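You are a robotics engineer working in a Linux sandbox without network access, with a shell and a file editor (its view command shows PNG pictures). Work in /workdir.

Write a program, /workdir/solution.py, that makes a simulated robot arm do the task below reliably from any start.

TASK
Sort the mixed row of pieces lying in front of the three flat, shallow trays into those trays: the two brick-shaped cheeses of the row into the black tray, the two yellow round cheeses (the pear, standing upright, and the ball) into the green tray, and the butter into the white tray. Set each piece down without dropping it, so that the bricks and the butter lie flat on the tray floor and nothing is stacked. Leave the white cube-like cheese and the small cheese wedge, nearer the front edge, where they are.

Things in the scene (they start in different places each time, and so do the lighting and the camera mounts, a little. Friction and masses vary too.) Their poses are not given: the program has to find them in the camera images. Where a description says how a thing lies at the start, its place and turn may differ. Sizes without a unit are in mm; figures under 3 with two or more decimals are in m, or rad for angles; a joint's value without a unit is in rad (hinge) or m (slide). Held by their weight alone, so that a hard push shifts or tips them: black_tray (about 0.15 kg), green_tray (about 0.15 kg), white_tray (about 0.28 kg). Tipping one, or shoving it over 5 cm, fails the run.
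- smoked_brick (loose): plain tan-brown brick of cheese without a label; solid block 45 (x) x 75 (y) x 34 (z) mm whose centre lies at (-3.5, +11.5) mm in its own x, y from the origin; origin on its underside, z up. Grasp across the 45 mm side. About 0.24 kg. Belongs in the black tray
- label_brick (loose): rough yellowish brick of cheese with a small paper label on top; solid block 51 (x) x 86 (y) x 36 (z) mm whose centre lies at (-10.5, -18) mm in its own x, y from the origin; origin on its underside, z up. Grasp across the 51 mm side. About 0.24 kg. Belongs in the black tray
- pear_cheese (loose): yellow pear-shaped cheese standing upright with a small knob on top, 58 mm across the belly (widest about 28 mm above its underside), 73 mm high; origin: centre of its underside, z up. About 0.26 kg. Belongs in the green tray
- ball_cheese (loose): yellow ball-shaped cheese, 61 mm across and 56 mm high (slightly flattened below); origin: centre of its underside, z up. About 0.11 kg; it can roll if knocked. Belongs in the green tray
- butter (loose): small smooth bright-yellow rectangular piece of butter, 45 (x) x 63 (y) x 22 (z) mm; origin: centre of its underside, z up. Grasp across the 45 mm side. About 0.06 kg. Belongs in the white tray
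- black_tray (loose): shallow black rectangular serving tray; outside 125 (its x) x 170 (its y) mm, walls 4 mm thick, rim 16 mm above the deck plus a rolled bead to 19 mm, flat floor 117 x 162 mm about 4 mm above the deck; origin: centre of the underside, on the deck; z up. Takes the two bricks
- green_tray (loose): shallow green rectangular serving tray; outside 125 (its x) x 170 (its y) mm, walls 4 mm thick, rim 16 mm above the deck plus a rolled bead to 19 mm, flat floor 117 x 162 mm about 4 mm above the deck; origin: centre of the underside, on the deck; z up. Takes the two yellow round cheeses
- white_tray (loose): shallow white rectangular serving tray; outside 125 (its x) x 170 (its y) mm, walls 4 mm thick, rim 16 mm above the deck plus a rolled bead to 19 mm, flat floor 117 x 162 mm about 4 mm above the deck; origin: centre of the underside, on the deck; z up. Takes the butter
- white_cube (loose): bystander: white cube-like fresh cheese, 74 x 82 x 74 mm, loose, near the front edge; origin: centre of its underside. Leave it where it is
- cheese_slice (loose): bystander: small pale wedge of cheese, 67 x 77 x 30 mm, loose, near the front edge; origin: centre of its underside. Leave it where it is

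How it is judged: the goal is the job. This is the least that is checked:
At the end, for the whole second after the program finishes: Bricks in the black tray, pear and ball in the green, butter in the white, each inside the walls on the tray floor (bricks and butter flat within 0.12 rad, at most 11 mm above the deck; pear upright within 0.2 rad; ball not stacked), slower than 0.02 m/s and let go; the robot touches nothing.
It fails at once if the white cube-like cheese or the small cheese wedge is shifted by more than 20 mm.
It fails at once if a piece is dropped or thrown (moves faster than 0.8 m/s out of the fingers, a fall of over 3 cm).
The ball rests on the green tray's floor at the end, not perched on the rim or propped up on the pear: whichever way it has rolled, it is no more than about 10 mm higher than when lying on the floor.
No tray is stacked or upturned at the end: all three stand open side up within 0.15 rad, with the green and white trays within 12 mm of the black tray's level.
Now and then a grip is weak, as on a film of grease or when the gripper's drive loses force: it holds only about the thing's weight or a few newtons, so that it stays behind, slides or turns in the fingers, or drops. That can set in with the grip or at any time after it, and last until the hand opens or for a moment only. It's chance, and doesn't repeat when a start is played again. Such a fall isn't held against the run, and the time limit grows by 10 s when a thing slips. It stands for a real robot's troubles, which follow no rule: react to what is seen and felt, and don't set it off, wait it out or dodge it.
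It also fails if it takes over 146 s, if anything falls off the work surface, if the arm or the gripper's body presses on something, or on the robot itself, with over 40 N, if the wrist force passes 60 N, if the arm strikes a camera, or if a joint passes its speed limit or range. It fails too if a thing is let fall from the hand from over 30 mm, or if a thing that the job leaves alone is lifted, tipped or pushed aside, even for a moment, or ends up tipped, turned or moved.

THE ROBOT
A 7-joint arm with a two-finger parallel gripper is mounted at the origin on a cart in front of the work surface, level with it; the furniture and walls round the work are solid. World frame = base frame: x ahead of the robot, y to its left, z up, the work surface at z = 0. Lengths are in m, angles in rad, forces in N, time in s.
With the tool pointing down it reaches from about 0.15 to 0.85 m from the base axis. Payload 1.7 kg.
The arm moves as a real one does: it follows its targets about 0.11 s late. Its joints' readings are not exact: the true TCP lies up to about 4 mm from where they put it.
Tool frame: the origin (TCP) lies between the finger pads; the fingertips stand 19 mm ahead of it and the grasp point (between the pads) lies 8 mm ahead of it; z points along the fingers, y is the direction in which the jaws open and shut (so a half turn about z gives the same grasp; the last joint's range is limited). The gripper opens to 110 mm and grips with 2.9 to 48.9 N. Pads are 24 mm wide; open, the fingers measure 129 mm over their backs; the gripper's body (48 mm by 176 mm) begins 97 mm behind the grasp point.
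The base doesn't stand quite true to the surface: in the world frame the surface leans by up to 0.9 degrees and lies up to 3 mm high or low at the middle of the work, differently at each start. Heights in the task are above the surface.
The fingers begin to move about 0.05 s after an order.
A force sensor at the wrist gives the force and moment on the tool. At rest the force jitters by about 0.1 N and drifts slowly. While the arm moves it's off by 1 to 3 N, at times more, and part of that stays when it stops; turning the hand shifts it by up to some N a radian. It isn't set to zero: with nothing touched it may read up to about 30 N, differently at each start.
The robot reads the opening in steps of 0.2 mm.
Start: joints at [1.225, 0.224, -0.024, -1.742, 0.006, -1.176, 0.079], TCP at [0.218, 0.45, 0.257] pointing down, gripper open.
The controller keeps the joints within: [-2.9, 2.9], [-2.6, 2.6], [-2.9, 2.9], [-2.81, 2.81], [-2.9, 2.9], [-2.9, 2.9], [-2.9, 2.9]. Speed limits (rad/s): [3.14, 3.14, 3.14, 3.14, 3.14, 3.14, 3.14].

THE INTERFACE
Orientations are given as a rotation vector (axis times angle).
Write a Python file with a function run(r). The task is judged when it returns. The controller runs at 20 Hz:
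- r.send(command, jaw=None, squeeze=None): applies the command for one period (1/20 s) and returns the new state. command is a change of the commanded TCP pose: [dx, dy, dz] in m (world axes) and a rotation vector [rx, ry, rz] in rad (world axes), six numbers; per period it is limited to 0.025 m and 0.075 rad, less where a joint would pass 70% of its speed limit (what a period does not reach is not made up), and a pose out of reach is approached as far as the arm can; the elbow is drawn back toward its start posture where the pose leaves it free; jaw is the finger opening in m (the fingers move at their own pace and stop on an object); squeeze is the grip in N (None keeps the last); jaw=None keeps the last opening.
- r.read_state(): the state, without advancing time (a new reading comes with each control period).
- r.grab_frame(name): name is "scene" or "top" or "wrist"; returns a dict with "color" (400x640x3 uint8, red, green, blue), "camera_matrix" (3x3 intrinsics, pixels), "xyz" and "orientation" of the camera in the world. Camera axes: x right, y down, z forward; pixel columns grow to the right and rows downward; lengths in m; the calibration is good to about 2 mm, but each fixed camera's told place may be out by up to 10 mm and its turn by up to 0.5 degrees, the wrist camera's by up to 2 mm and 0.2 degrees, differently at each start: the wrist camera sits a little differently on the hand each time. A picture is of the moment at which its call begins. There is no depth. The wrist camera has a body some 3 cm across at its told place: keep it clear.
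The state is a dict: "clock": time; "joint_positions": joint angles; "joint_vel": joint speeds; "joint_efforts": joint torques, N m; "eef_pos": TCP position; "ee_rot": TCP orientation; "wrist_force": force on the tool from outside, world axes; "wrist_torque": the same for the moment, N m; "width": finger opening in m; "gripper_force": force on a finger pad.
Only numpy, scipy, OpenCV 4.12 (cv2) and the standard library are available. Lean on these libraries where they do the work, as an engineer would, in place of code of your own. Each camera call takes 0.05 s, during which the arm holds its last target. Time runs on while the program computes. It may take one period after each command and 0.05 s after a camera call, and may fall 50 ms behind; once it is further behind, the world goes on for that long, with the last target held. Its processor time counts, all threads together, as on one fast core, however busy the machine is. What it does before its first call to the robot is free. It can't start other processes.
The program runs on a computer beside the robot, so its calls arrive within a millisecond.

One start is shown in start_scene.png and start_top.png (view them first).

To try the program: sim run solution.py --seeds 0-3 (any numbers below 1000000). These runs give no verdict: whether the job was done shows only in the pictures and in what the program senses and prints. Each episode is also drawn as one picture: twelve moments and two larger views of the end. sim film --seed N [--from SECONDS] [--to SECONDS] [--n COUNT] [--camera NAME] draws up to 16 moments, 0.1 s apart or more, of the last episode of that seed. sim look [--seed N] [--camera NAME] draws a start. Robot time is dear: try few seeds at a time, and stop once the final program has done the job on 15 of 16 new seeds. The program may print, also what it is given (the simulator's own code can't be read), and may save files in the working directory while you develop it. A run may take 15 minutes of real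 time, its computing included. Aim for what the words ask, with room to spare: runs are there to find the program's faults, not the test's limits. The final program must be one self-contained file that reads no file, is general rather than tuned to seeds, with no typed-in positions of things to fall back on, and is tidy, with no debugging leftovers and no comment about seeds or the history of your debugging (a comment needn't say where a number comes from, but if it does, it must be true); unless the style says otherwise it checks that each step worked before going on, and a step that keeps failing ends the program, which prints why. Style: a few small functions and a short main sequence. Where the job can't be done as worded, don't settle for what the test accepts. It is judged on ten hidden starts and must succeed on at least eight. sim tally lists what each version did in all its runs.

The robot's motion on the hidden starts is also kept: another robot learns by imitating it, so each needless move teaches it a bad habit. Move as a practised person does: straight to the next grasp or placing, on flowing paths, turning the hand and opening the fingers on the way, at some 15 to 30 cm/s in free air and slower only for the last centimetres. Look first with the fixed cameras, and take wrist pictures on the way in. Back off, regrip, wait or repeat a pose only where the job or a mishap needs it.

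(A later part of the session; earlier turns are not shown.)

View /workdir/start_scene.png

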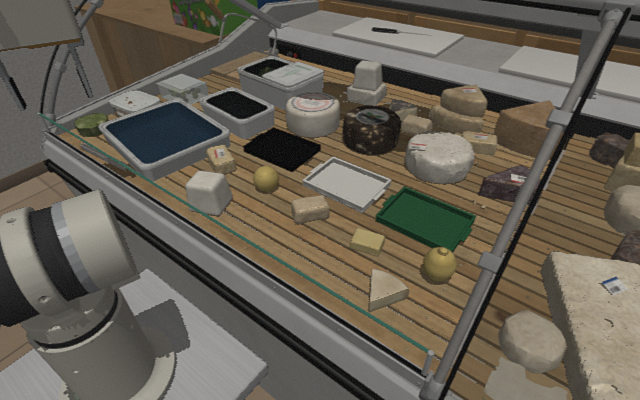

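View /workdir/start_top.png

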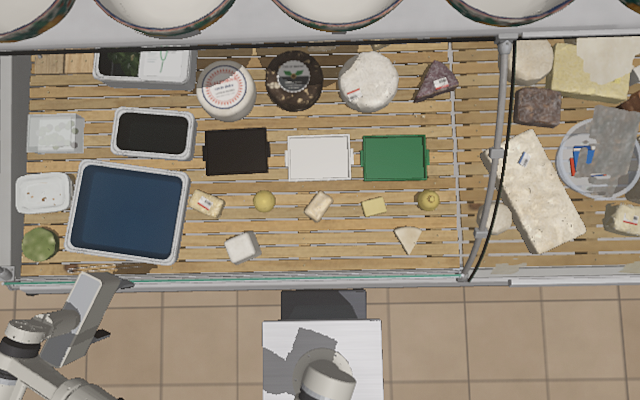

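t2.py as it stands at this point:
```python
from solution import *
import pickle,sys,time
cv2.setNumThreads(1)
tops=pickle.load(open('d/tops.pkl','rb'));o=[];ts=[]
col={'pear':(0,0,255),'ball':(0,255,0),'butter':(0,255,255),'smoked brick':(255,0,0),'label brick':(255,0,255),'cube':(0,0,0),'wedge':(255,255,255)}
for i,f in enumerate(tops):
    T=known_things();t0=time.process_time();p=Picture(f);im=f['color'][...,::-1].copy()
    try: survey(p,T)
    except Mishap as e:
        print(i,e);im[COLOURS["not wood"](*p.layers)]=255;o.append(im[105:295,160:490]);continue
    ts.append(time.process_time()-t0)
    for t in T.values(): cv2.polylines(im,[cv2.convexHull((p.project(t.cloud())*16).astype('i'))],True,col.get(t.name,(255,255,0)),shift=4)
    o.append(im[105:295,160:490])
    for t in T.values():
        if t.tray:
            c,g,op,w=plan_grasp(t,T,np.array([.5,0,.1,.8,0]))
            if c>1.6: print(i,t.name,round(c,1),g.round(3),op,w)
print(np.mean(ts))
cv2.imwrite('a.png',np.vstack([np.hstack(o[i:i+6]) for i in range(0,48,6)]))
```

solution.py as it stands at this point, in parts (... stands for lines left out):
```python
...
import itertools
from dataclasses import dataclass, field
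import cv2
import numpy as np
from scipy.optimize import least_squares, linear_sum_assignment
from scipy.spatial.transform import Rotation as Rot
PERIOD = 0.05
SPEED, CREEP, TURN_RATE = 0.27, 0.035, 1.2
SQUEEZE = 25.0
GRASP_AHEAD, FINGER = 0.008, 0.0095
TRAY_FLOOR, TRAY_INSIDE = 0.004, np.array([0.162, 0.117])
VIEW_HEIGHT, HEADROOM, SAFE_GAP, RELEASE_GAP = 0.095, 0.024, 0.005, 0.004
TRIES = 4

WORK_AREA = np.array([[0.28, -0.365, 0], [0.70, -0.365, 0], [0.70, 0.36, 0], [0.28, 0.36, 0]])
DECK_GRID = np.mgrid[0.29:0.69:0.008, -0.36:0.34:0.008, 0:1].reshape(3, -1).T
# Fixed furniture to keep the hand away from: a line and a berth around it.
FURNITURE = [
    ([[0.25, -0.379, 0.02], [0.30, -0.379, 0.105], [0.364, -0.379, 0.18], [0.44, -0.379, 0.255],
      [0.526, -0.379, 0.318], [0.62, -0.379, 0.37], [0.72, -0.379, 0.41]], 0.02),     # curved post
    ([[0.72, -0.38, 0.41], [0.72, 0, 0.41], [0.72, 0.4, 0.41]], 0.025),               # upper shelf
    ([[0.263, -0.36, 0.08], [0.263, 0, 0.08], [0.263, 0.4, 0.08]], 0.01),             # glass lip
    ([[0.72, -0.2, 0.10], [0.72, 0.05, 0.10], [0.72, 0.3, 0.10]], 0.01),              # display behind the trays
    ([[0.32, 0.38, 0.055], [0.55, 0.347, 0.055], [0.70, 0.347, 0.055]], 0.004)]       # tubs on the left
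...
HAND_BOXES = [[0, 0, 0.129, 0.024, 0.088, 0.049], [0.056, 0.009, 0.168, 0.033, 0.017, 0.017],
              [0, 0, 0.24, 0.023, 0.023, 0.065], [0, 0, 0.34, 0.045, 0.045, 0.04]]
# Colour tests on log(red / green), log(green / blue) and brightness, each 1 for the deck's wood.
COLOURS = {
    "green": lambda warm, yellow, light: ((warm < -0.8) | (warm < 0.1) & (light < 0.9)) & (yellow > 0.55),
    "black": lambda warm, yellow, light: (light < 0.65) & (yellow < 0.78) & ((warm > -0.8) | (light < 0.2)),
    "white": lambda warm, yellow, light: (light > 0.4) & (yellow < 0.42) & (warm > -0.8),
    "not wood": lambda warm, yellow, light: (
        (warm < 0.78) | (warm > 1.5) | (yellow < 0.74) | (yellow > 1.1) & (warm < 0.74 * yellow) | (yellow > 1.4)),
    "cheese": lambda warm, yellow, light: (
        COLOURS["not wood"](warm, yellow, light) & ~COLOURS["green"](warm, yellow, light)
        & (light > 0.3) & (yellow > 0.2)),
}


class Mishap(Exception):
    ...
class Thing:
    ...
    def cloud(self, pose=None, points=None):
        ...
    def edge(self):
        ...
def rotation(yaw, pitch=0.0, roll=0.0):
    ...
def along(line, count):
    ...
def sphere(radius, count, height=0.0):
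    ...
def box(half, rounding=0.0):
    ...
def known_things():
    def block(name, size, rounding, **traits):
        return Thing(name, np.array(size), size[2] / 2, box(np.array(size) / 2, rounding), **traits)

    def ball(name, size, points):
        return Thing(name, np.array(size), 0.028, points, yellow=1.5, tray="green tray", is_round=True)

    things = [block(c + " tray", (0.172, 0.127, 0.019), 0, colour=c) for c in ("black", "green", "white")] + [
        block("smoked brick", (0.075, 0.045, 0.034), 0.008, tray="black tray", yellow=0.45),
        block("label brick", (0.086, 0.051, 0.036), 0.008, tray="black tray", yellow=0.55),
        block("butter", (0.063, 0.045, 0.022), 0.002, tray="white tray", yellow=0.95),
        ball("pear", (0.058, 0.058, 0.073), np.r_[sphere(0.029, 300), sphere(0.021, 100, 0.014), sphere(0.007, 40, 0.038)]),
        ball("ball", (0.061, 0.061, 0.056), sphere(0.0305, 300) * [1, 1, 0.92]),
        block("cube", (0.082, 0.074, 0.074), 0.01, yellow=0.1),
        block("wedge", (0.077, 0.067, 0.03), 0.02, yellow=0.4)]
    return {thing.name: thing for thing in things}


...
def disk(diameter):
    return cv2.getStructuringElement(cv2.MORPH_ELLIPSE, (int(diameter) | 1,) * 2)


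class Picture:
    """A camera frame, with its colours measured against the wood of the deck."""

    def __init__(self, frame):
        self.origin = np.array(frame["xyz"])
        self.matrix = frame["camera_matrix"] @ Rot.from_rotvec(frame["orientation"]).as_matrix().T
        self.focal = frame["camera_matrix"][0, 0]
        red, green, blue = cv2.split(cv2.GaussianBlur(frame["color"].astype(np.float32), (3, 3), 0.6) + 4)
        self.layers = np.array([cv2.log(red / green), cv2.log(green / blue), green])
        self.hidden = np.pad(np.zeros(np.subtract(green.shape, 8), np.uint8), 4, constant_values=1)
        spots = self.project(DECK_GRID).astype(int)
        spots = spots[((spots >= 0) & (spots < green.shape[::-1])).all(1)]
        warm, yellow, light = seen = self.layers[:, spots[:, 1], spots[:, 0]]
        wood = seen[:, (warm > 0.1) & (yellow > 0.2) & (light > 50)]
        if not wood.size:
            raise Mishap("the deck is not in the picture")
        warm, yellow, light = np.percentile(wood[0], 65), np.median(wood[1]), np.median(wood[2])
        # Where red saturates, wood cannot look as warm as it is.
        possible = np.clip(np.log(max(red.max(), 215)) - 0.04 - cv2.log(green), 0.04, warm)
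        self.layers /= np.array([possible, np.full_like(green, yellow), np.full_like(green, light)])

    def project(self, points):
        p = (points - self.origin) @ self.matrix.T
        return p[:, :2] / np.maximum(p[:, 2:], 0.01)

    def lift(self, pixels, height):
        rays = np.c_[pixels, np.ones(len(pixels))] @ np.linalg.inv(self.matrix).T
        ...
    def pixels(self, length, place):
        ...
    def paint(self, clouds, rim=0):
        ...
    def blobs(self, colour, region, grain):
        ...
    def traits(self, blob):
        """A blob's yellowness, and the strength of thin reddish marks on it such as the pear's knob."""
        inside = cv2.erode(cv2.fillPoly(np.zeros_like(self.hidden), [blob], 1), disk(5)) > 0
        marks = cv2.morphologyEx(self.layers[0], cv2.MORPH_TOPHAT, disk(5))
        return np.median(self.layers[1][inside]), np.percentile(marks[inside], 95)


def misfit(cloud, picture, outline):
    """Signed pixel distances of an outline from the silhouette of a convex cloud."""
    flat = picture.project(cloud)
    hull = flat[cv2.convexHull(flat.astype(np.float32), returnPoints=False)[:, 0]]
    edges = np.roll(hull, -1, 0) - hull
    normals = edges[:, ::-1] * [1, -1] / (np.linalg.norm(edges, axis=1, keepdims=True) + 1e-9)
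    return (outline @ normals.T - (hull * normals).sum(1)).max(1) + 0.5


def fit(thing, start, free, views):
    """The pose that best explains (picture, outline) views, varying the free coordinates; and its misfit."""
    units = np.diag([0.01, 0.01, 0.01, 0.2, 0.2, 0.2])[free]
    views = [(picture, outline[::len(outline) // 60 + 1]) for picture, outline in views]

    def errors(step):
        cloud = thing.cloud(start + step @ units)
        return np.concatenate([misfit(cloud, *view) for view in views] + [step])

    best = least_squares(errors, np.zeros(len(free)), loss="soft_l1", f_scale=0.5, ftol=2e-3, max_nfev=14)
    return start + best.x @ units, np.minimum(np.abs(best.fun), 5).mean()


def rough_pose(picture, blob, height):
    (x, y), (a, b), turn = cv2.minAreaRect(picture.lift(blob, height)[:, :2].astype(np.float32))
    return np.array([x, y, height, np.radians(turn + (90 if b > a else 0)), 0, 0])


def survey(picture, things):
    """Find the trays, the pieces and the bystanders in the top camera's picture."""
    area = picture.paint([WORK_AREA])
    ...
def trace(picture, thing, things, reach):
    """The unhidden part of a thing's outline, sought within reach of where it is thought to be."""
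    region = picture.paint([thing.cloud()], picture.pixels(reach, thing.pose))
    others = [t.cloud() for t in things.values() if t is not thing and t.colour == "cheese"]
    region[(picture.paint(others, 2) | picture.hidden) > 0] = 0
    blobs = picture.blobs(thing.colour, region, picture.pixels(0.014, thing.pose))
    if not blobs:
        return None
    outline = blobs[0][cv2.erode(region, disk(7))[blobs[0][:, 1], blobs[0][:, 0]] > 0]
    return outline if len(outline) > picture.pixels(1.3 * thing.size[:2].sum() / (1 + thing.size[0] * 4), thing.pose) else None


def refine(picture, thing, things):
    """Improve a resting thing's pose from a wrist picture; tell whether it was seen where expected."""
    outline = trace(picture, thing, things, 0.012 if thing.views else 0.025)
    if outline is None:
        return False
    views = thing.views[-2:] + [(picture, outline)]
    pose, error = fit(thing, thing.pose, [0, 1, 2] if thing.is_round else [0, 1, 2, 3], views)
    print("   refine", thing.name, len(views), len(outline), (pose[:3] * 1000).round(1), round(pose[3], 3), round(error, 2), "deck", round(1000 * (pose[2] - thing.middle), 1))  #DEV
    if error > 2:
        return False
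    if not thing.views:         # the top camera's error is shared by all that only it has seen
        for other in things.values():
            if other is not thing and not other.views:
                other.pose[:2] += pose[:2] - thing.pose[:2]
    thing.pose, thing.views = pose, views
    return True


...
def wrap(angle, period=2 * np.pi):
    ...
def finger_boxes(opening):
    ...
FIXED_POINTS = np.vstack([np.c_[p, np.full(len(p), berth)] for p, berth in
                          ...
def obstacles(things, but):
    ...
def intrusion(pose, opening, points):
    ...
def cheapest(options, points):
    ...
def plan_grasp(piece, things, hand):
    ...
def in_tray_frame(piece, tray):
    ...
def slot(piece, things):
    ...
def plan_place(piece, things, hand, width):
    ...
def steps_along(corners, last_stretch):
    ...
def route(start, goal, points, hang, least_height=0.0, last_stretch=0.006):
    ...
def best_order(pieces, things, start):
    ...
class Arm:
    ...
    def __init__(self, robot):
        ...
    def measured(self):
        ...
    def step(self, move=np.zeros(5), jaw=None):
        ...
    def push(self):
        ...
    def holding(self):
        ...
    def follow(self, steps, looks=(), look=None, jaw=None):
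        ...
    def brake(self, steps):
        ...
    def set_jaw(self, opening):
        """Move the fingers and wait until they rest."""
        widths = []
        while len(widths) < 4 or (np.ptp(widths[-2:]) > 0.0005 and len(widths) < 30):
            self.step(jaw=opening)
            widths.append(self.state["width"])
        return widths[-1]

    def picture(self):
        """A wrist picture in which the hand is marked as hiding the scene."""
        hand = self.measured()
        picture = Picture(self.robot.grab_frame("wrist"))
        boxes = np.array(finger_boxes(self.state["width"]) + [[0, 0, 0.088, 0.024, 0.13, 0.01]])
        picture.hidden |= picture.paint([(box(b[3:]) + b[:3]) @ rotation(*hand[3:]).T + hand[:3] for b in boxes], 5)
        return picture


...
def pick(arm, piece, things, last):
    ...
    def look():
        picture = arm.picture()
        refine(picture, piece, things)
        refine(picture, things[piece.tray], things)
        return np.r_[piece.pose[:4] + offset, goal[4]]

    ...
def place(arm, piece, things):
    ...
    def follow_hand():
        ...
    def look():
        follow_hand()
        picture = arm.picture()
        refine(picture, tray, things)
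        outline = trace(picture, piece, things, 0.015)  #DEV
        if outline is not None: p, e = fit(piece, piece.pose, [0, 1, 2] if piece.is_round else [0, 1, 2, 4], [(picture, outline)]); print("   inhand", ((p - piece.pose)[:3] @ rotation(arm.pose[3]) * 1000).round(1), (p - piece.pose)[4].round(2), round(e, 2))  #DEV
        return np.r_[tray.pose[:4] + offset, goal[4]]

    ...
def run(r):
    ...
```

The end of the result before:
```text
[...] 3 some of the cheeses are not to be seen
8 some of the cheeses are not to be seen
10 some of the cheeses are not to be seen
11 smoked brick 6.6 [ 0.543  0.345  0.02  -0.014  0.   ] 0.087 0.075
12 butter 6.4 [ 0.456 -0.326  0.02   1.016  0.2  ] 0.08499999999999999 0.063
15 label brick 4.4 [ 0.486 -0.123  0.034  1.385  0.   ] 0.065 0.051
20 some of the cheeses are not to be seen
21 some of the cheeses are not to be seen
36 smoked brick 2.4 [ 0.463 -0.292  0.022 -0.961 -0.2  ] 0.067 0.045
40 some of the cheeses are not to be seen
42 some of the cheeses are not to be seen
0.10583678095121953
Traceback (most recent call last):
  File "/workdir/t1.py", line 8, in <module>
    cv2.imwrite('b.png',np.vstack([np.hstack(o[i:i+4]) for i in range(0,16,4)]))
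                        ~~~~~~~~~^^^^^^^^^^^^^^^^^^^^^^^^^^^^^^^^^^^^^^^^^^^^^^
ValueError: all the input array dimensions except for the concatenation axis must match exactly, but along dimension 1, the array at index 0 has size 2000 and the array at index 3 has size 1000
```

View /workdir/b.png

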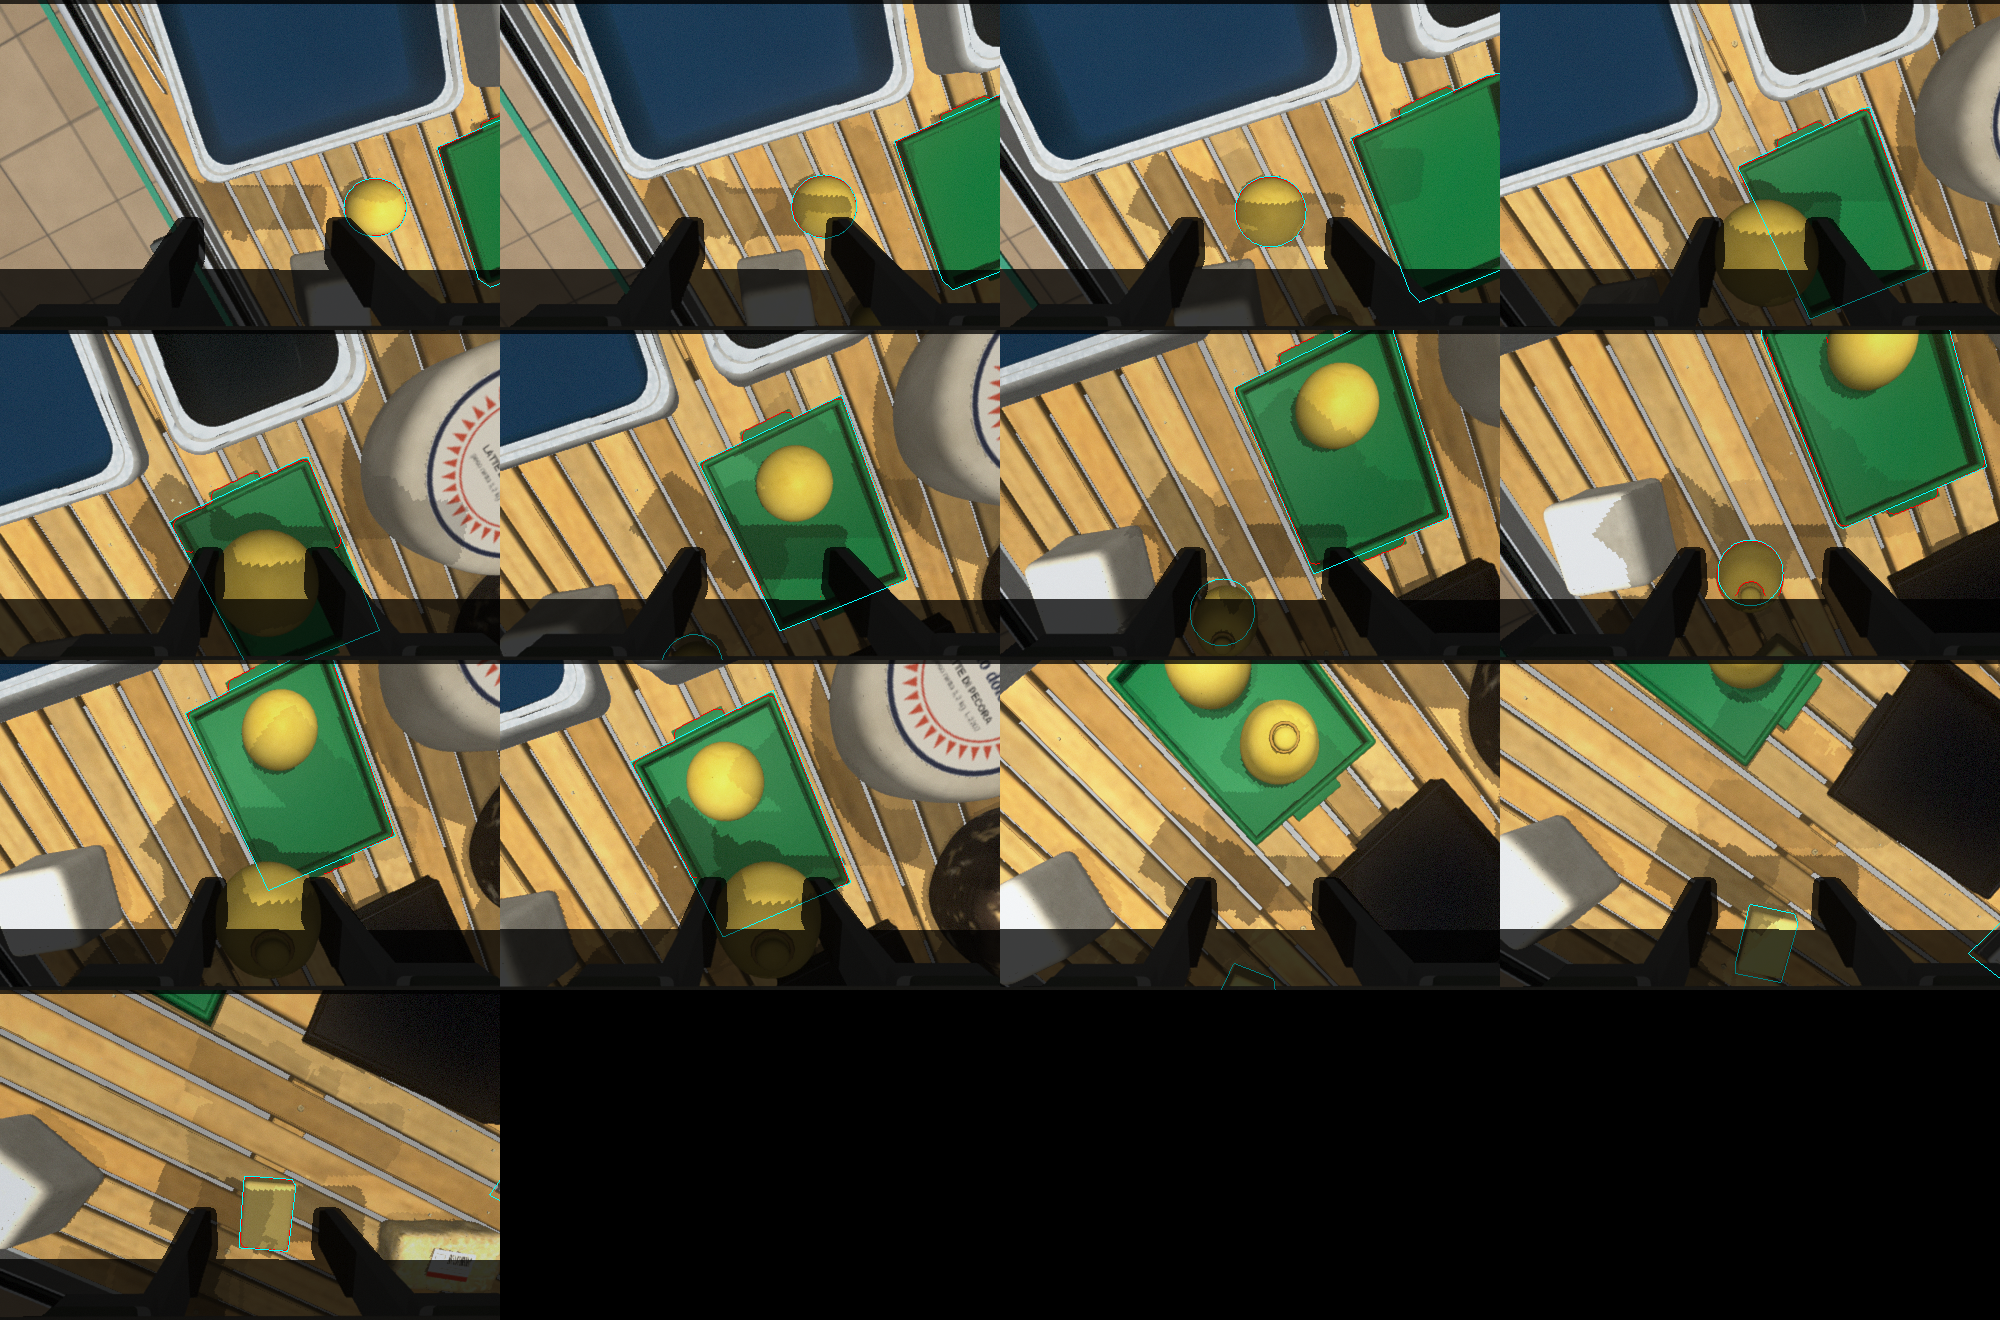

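```bash
cd /workdir; cat > t4.py <<'E'
import pickle,cv2,numpy as np
fr=[pickle.load(open(f'd/rec{k}.pkl','rb'))['fr'] for k in ('78169','82820')]
tops=pickle.load(open('d/tops.pkl','rb'))
ims=[fr[0][i][1]['color'][:300,100:500] for i in (8,13,16,25)]+[fr[1][i][1]['color'][:300,100:500] for i in (12,13)]+[tops[i]['color'][185:260,200:450] for i in (4,22,3,40)]
o=[]
for im in ims:
    b=cv2.GaussianBlur(im.astype('f'),(3,3),.6)+4;r,g,bl=[k.ravel() for k in cv2.split(b)];P=[]
    for val,sc in ((np.log(r/g),800),(np.log(g/bl),280)):
        p=np.zeros((300,300,3),'u1');p[np.clip(270-val*sc,0,299).astype(int),g.astype(int)]=im.reshape(-1,3)[:,::-1];p[270]=128;p[:,::50]=60;P.append(p)
    o.append(np.hstack([cv2.resize(im[...,::-1],(380,300))]+P))
cv2.imwrite('b.png',np.vstack([np.hstack(o[i:i+2]) for i in range(0,10,2)]))
E
python3 t4.py
```

View /workdir/b.png

```text
Traceback (most recent call last):
  File "/workdir/t4.py", line 4, in <module>
    ims=[fr[0][i][1]['color'][:300,100:500] for i in (8,13,16,25)]+[fr[1][i][1]['color'][:300,100:500] for i in (12,13)]+[tops[i]['color'][185:260,200:450] for i in (4,22,3,40)]
         ~~~~~^^^
IndexError: list index out of range
```

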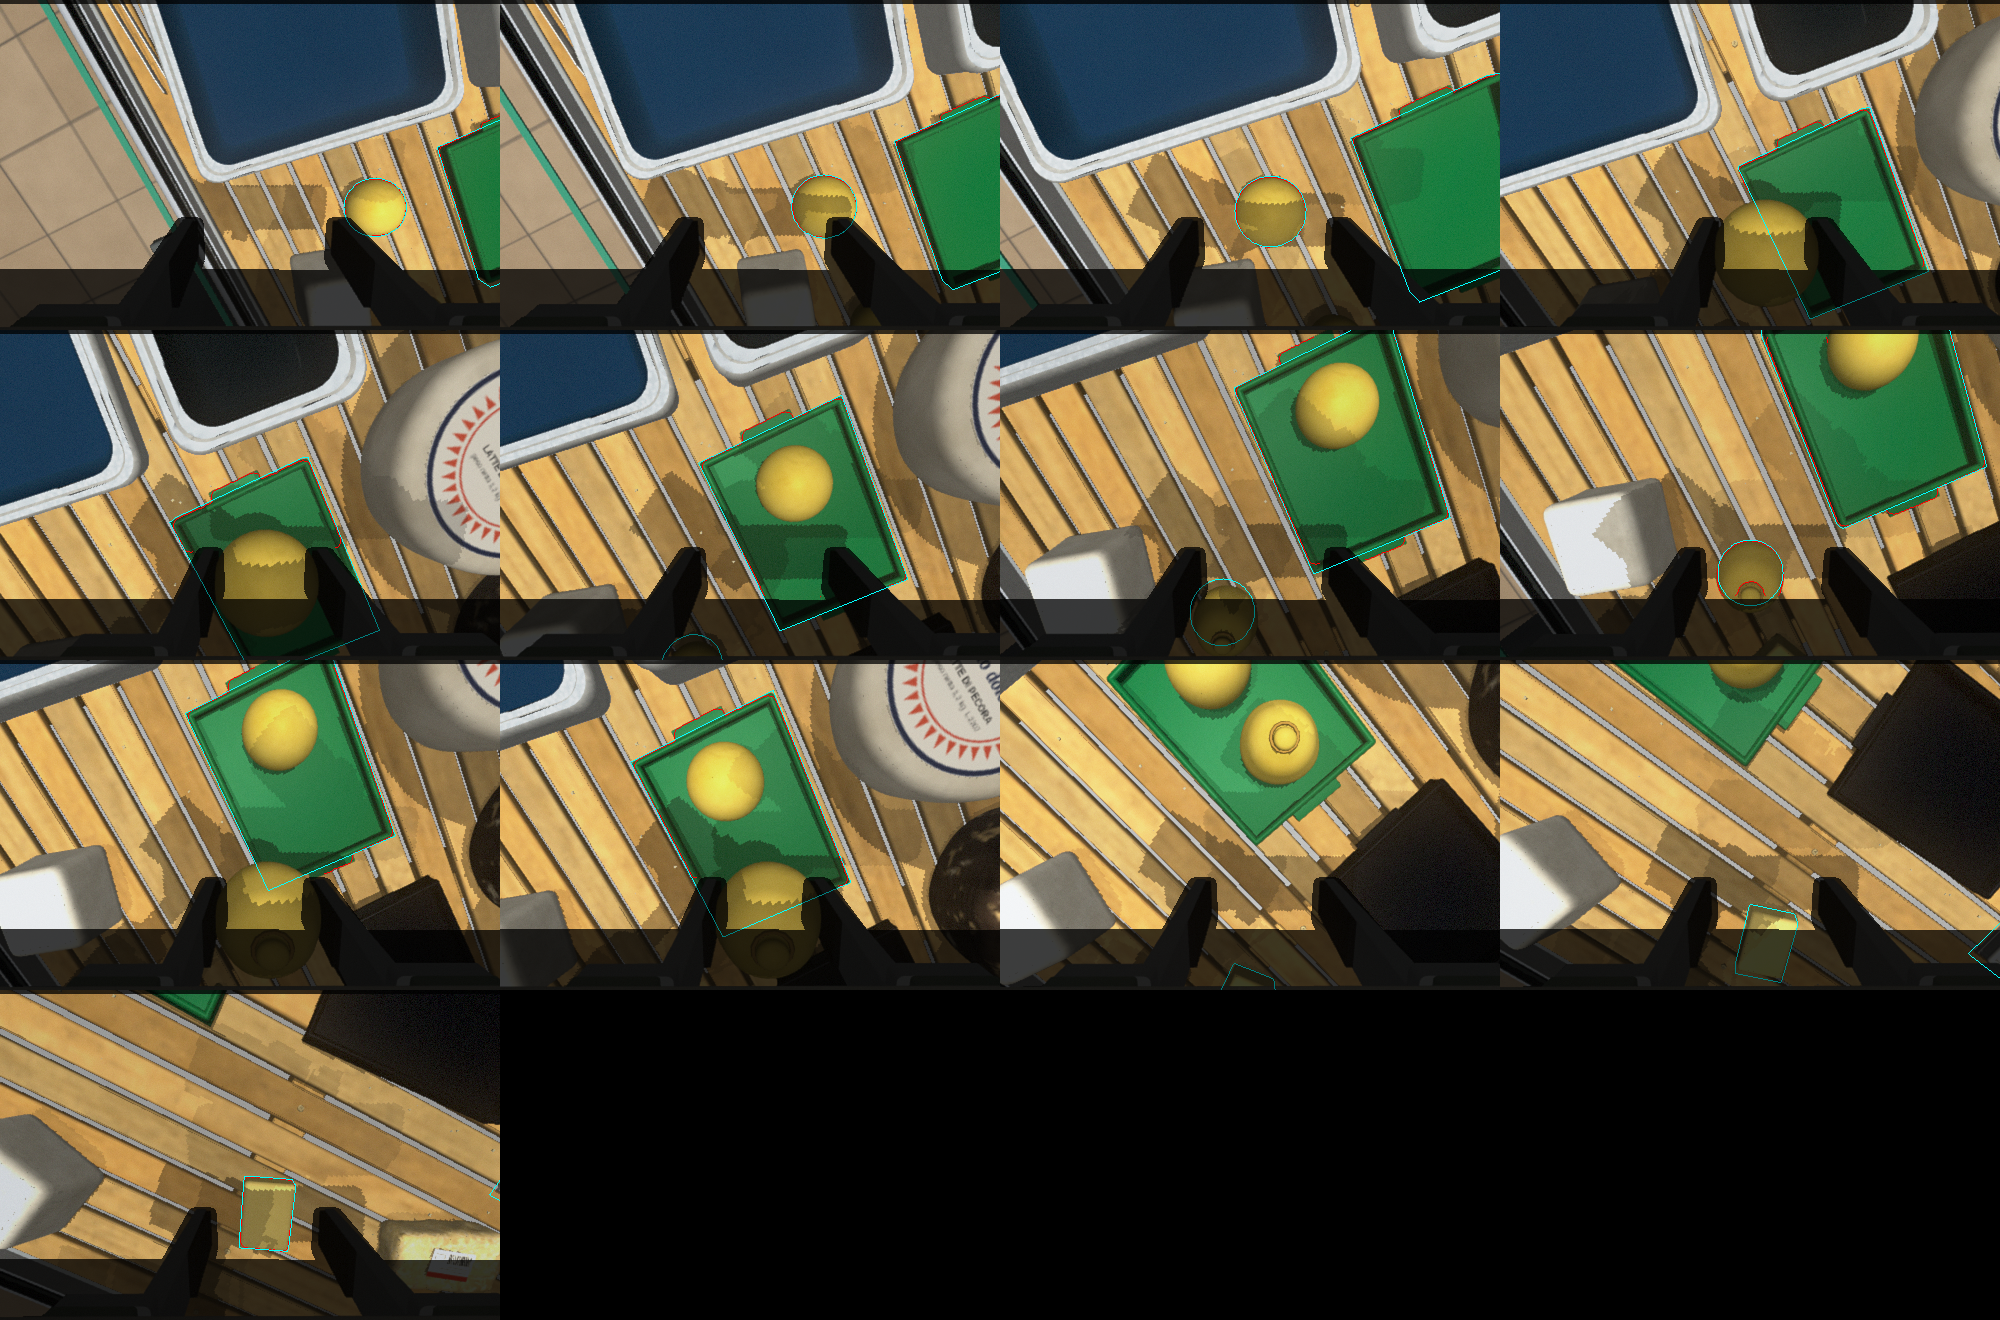

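```bash
cd /workdir; sed -i 's/(8,13,16,25)/(3,13,16,21)/' t4.py; python3 t4.py && echo ok
```

```text
ok
```

View /workdir/b.png

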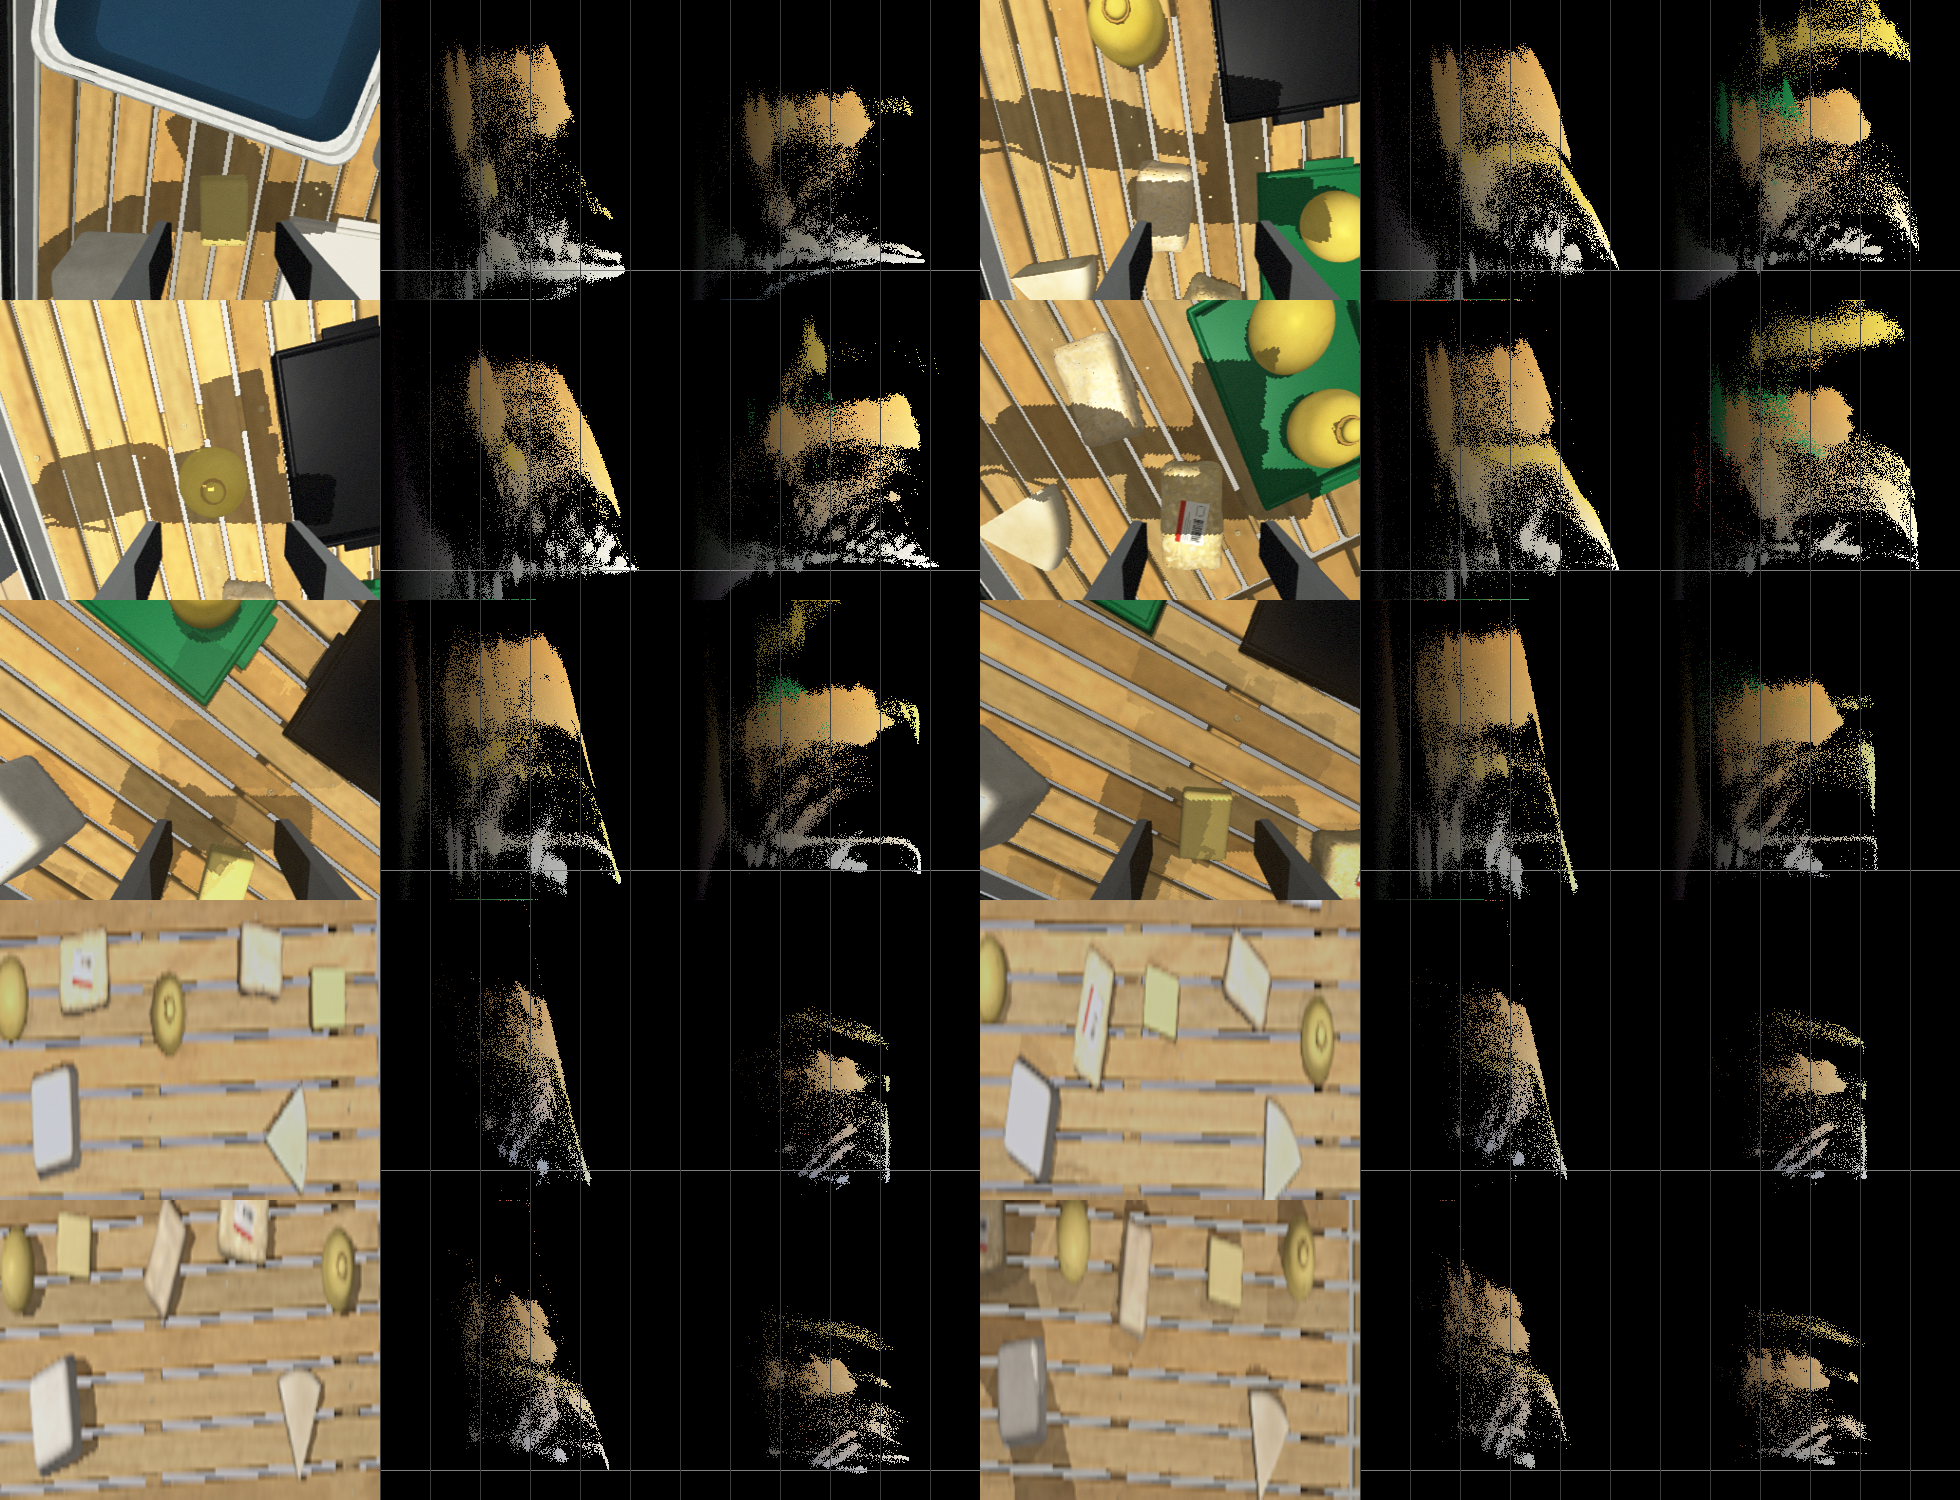

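```bash
cd /workdir; python3 - <<'E'
s=open('solution.py').read()
a=s.index('    def __init__(self, frame)');b=s.index('    def project')
s=s[:a]+'''    def __init__(self, frame, pieces=()):
        self.origin = np.array(frame["xyz"])
        self.matrix = frame["camera_matrix"] @ Rot.from_rotvec(frame["orientation"]).as_matrix().T
        self.focal = frame["camera_matrix"][0, 0]
        red, green, blue = cv2.split(cv2.GaussianBlur(frame["color"].astype(np.float32), (5, 5), 0.75) + 4)
        self.layers = np.array([cv2.log(red / green), cv2.log(green / blue), green])
        self.hidden = np.pad(np.zeros(np.subtract(green.shape, 8), np.uint8), 4, constant_values=1)
        deck = self.paint([WORK_AREA]) > self.paint([piece.cloud() for piece in pieces], 8)
        wood = self.layers[:, ::3, ::3][:, deck[::3, ::3]]
        wood = wood[:, (wood[0] > 0.05) & (wood[1] > 0.2) & (wood[2] > 45)]
        if wood.shape[1] < 200:
            raise Mishap("the deck is not in the picture")
        _, yellow, light = np.median(wood, axis=1)
        wood = wood[:, np.abs(wood[1] / yellow - 1) < 0.2]
        # Shade and over-exposure change the wood's warmth, so it is taken as a function of brightness.
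        bands = np.split(wood[:, wood[2].argsort()], (wood.shape[1] * np.array([0.05, 0.15, 0.4, 0.7, 0.86, 0.95])).astype(int), 1)
        warm, _, level = np.transpose([np.median(band, axis=1) for band in bands])
        self.layers[0] /= np.interp(np.arange(260), level, warm).astype(np.float32)[green.astype(np.intp)]
        self.layers[1:] /= np.float32([yellow, light])[:, None, None]

'''+s[b:]
s=s.replace('DECK_GRID = np.mgrid[0.29:0.69:0.008, -0.36:0.34:0.008, 0:1].reshape(3, -1).T\n','')
s=s.replace("(warm < 0.78) | (warm > 1.5)","(warm < 0.76) | (warm > 1.6)")
s=s.replace("[[0, 0, 0.088, 0.024, 0.13, 0.01]]","[[0, 0, 0.088, 0.015, 0.13, 0.01]]")
a=s.index('def fit(');b=s.index('def rough_pose')
s=s[:a]+'''def fit(thing, start, free, views):
    """The pose that best explains (picture, outline) views, varying the free coordinates; and its misfit."""
    units = np.diag([0.01, 0.01, 0.01, 0.2, 0.2, 0.2])[free]
    views = [(picture, outline[::len(outline) // 60 + 1]) for picture, outline in views]

    def errors(step, keep=True):
        cloud = thing.cloud(start + step @ units)
        return np.concatenate([misfit(cloud, *view) for view in views] + [step * [1.0, 1.0, 1.5, 0.5, 0.5, 0.5][:len(free)]]) * keep

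    rough = least_squares(errors, np.zeros(len(free)), loss="soft_l1", f_scale=1.0, ftol=1e-2, max_nfev=10)
    keep = np.r_[np.abs(rough.fun[:-len(free)]) < 2.5, np.ones(len(free))]
    step = least_squares(errors, rough.x, args=(keep,), method="lm", ftol=1e-2, max_nfev=15).x
    return start + step @ units, np.minimum(np.abs(errors(step)), 4).mean()


'''+s[b:]
a=s.index('    outline = blobs[0][cv2.erode');b=s.index('def refine')
s=s[:a]+'''    outline = blobs[0][cv2.erode(region, disk(7))[blobs[0][:, 1], blobs[0][:, 0]] > 0]
    if thing.tray:              # labels and highlights bite into a piece's outline
        outline = outline[depth_outside(blobs[0].astype(float), outline) > -2]
    return outline if len(outline) > picture.pixels(0.08 + 0.4 * thing.size[:2].sum(), thing.pose) * 0.7 else None


'''+s[b:]
s=s.replace('''def misfit(cloud, picture, outline):
    """Signed pixel distances of an outline from the silhouette of a convex cloud."""
    flat = picture.project(cloud)
''','''def depth_outside(flat, outline):
    """Signed distances of an outline from the convex hull of some image points."""
''').replace('''.max(1) + 0.5
''','''.max(1)


def misfit(cloud, picture, outline):
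    return depth_outside(picture.project(cloud), outline) + 0.5
''')
s=s.replace('def picture(self):','def picture(self, things):').replace('Picture(self.robot.grab_frame("wrist"))','Picture(self.robot.grab_frame("wrist"), [t for t in things.values() if t.tray])').replace('arm.picture()','arm.picture(things)')
open('solution.py','w').write(s)
E
python3 t2.py
cat > cal.py <<'E'
from solution import *
import pickle,sys
def pic(f,s,T):
    a=Arm.__new__(Arm);a.state=s
    class Rb: grab_frame=lambda self,n:f
    a.robot=Rb();return a.picture(T)
d=pickle.load(open('d/sw0.pkl','rb'));eps=[(d['top'],d['fr'])]
for k in sys.argv[1:]:
    fr=pickle.load(open(f'd/rec{k}.pkl','rb'))['fr'];eps.append((fr[0][1],[(f,s) for n,f,s in fr[1:] if n=='wrist']))
import io,contextlib
data={};ims=[]
for e,(top,frs) in enumerate(eps):
    T=known_things();survey(Picture(top),T);gone=set()
    for f,s in frs:
        if s['gripper_force']>10:
            w=s['width']
            for t in T.values():
                if t.tray and t.name not in gone and t.name==min((u for u in T.values() if u.tray and u.name not in gone),key=lambda u:np.linalg.norm(u.pose[:2]-last[:2])).name and not held: gone.add(t.name);break
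            held=True;continue
        held=False;last=s['eef_pos'];p=pic(f,s,T);im=f['color'][...,::-1].copy()
        for t in T.values():
            if t.name in gone or t.name in('cube','wedge'): continue
            with contextlib.redirect_stdout(io.StringIO()): ok=refine(p,t,T)
            if ok:
                data.setdefault(t.name if t.tray else 'tray',{}).setdefault((e,t.name),[t,[]])[1].append(t.views[-1]);o=t.views[-1][1];im[o[:,1],o[:,0]]=(0,0,255)
        ims.append(im[:330,70:570])
ims=ims[1::2][:16];cv2.imwrite('b.png',np.vstack([np.hstack(ims[i:i+4]) for i in range(0,len(ims)//4*4,4)]))
def shape(n,q):
    q=q/1000
    if n=='tray': return box([q[0]/2,q[1]/2,.0095])
    if n=='ball': return sphere(q[0]/2,300)*[1,1,q[1]/q[0]]
    if n=='pear': return np.r_[sphere(q[0]/2,300),sphere(q[1],100,.014),sphere(.007,40,.038)]
    signs=np.array(list(itertools.product((-1,1),repeat=3)));ways=np.array(list(itertools.product((0.,1.),repeat=3)))[1:];ways/=np.linalg.norm(ways,axis=1,keepdims=True)
    return (signs[:,None]*(q[:3]/2-q[3]+q[3]*ways)).reshape(-1,3)
for n,q0 in {'tray':[172,127],'ball':[61,56],'pear':[58,21],'butter':[63,45,22,2],'smoked brick':[75,45,34,8],'label brick':[86,51,36,8]}.items():
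    items=[v for v in data[n].values() if len(v[1])>1];q0=np.array(q0,float);k=len(q0)
    def err(x):
        pts=shape(n,q0+x[:k]);out=[.3*x[:k]]
        for i,(t,vs) in enumerate(items):
            c=t.cloud(t.pose+np.r_[x[k+4*i:k+4*i+4]*[.001,.001,.001,.01],0,0],pts);out+=[misfit(c,p,o[::3]) for p,o in vs]+[.01*x[k+4*i:k+4*i+4]]
        return np.concatenate(out)
    b=least_squares(err,np.zeros(k+4*len(items)),loss='soft_l1',f_scale=.5,max_nfev=60)
    b=least_squares(err,b.x,loss='cauchy',f_scale=1,max_nfev=60)
    print(n,(q0+b.x[:k]).round(1),np.median(abs(b.fun)).round(2))
    for i,((t,vs)) in enumerate(items): print('   ',[kk for kk,v in data[n].items() if v[0] is t],len(vs),t.pose[:2].round(3),round((t.pose[2]-t.middle)*1000+b.x[k+4*i+2],1))
E
python3 cal.py 78169 82820
```

```text
12 butter 6.3 [ 0.455 -0.325  0.018  1.063  0.   ] 0.08499999999999999 0.063
15 label brick 4.0 [ 0.485 -0.123  0.021  1.392  0.   ] 0.063 0.051
21 butter 1.6 [ 0.475 -0.287  0.018  1.878  0.   ] 0.056999999999999995 0.045
0.11102887939583332
tray [171.4 125.8] 0.76
    [(0, 'green tray')] 6 [0.611 0.211] 2.5
    [(0, 'white tray')] 6 [0.626 0.002] 2.0
    [(0, 'black tray')] 5 [ 0.616 -0.227] 0.3
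    [(1, 'white tray')] 6 [0.594 0.211] 2.5
    [(1, 'black tray')] 6 [ 0.596 -0.   ] 0.7
    [(1, 'green tray')] 8 [ 0.616 -0.224] 1.9
    [(2, 'green tray')] 8 [0.606 0.223] 1.0
    [(2, 'white tray')] 2 [ 0.599 -0.235] -1.6
ball [61.9 60.4] 0.32
    [(0, 'ball')] 3 [0.473 0.295] 2.8
    [(1, 'ball')] 3 [0.467 0.148] -2.8
    [(2, 'ball')] 3 [0.452 0.289] -1.6
pear [59.3 21. ] 0.51
    [(0, 'pear')] 3 [ 0.429 -0.144] 7.4
    [(1, 'pear')] 4 [ 0.461 -0.004] 1.2
butter [62.7 44.1 23.8  5. ] 0.37
    [(0, 'butter')] 3 [0.44  0.052] 0.7
    [(1, 'butter')] 3 [0.465 0.293] 1.3
    [(2, 'butter')] 2 [0.424 0.028] 0.6
smoked brick [78.  51.4 40.6  7.7] 1.12
    [(1, 'smoked brick')] 8 [ 0.472 -0.155] -6.3
label brick [89.1 53.2 43.8  8.6] 0.59
    [(0, 'label brick')] 2 [0.489 0.153] 5.7
    [(1, 'label brick')] 3 [ 0.489 -0.274] -0.3
```

View /workdir/b.png

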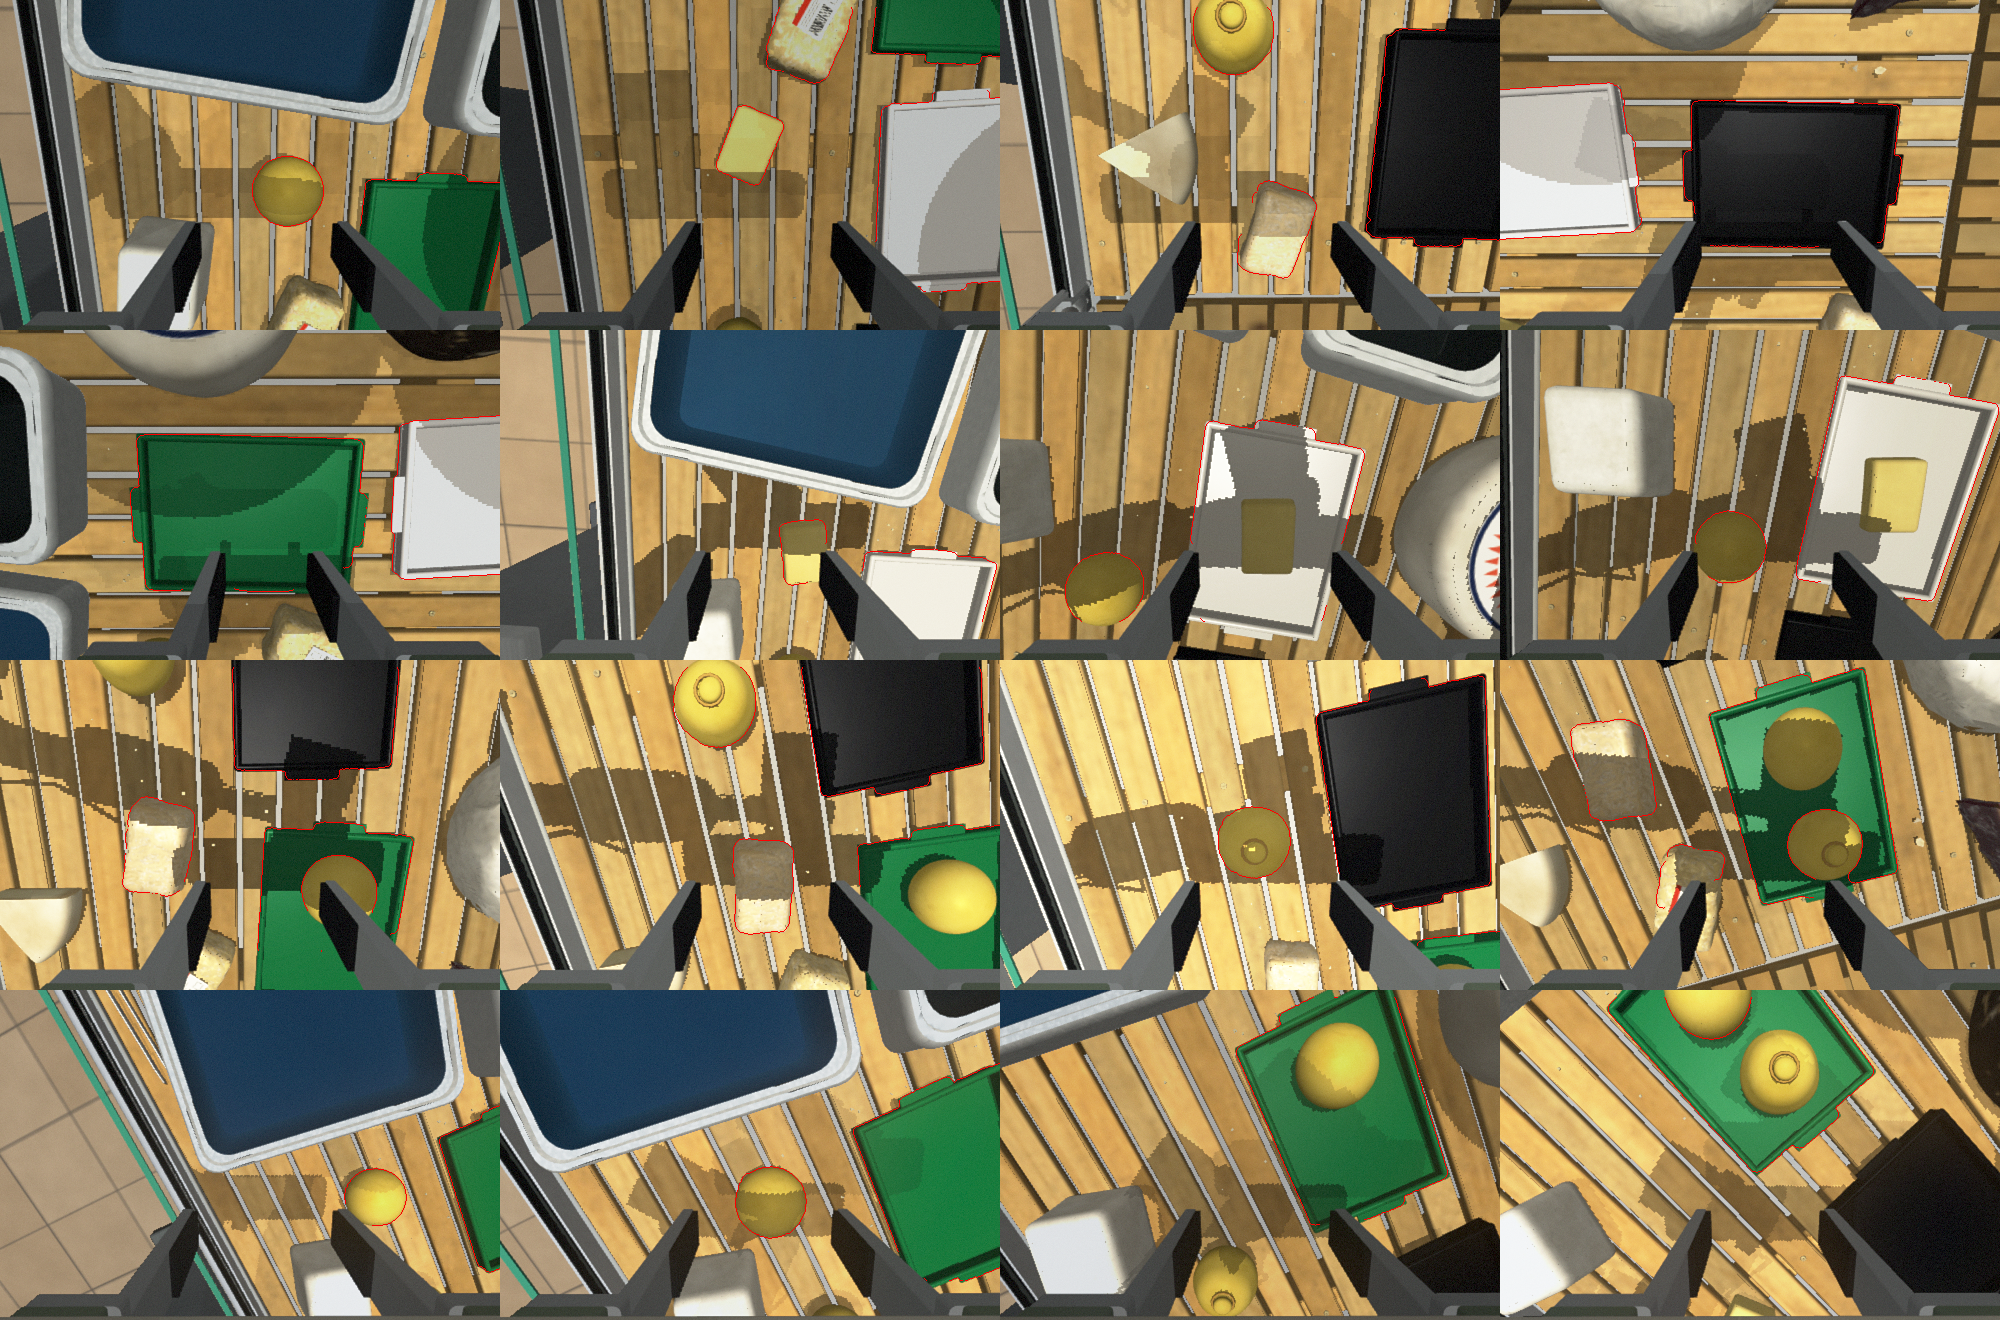

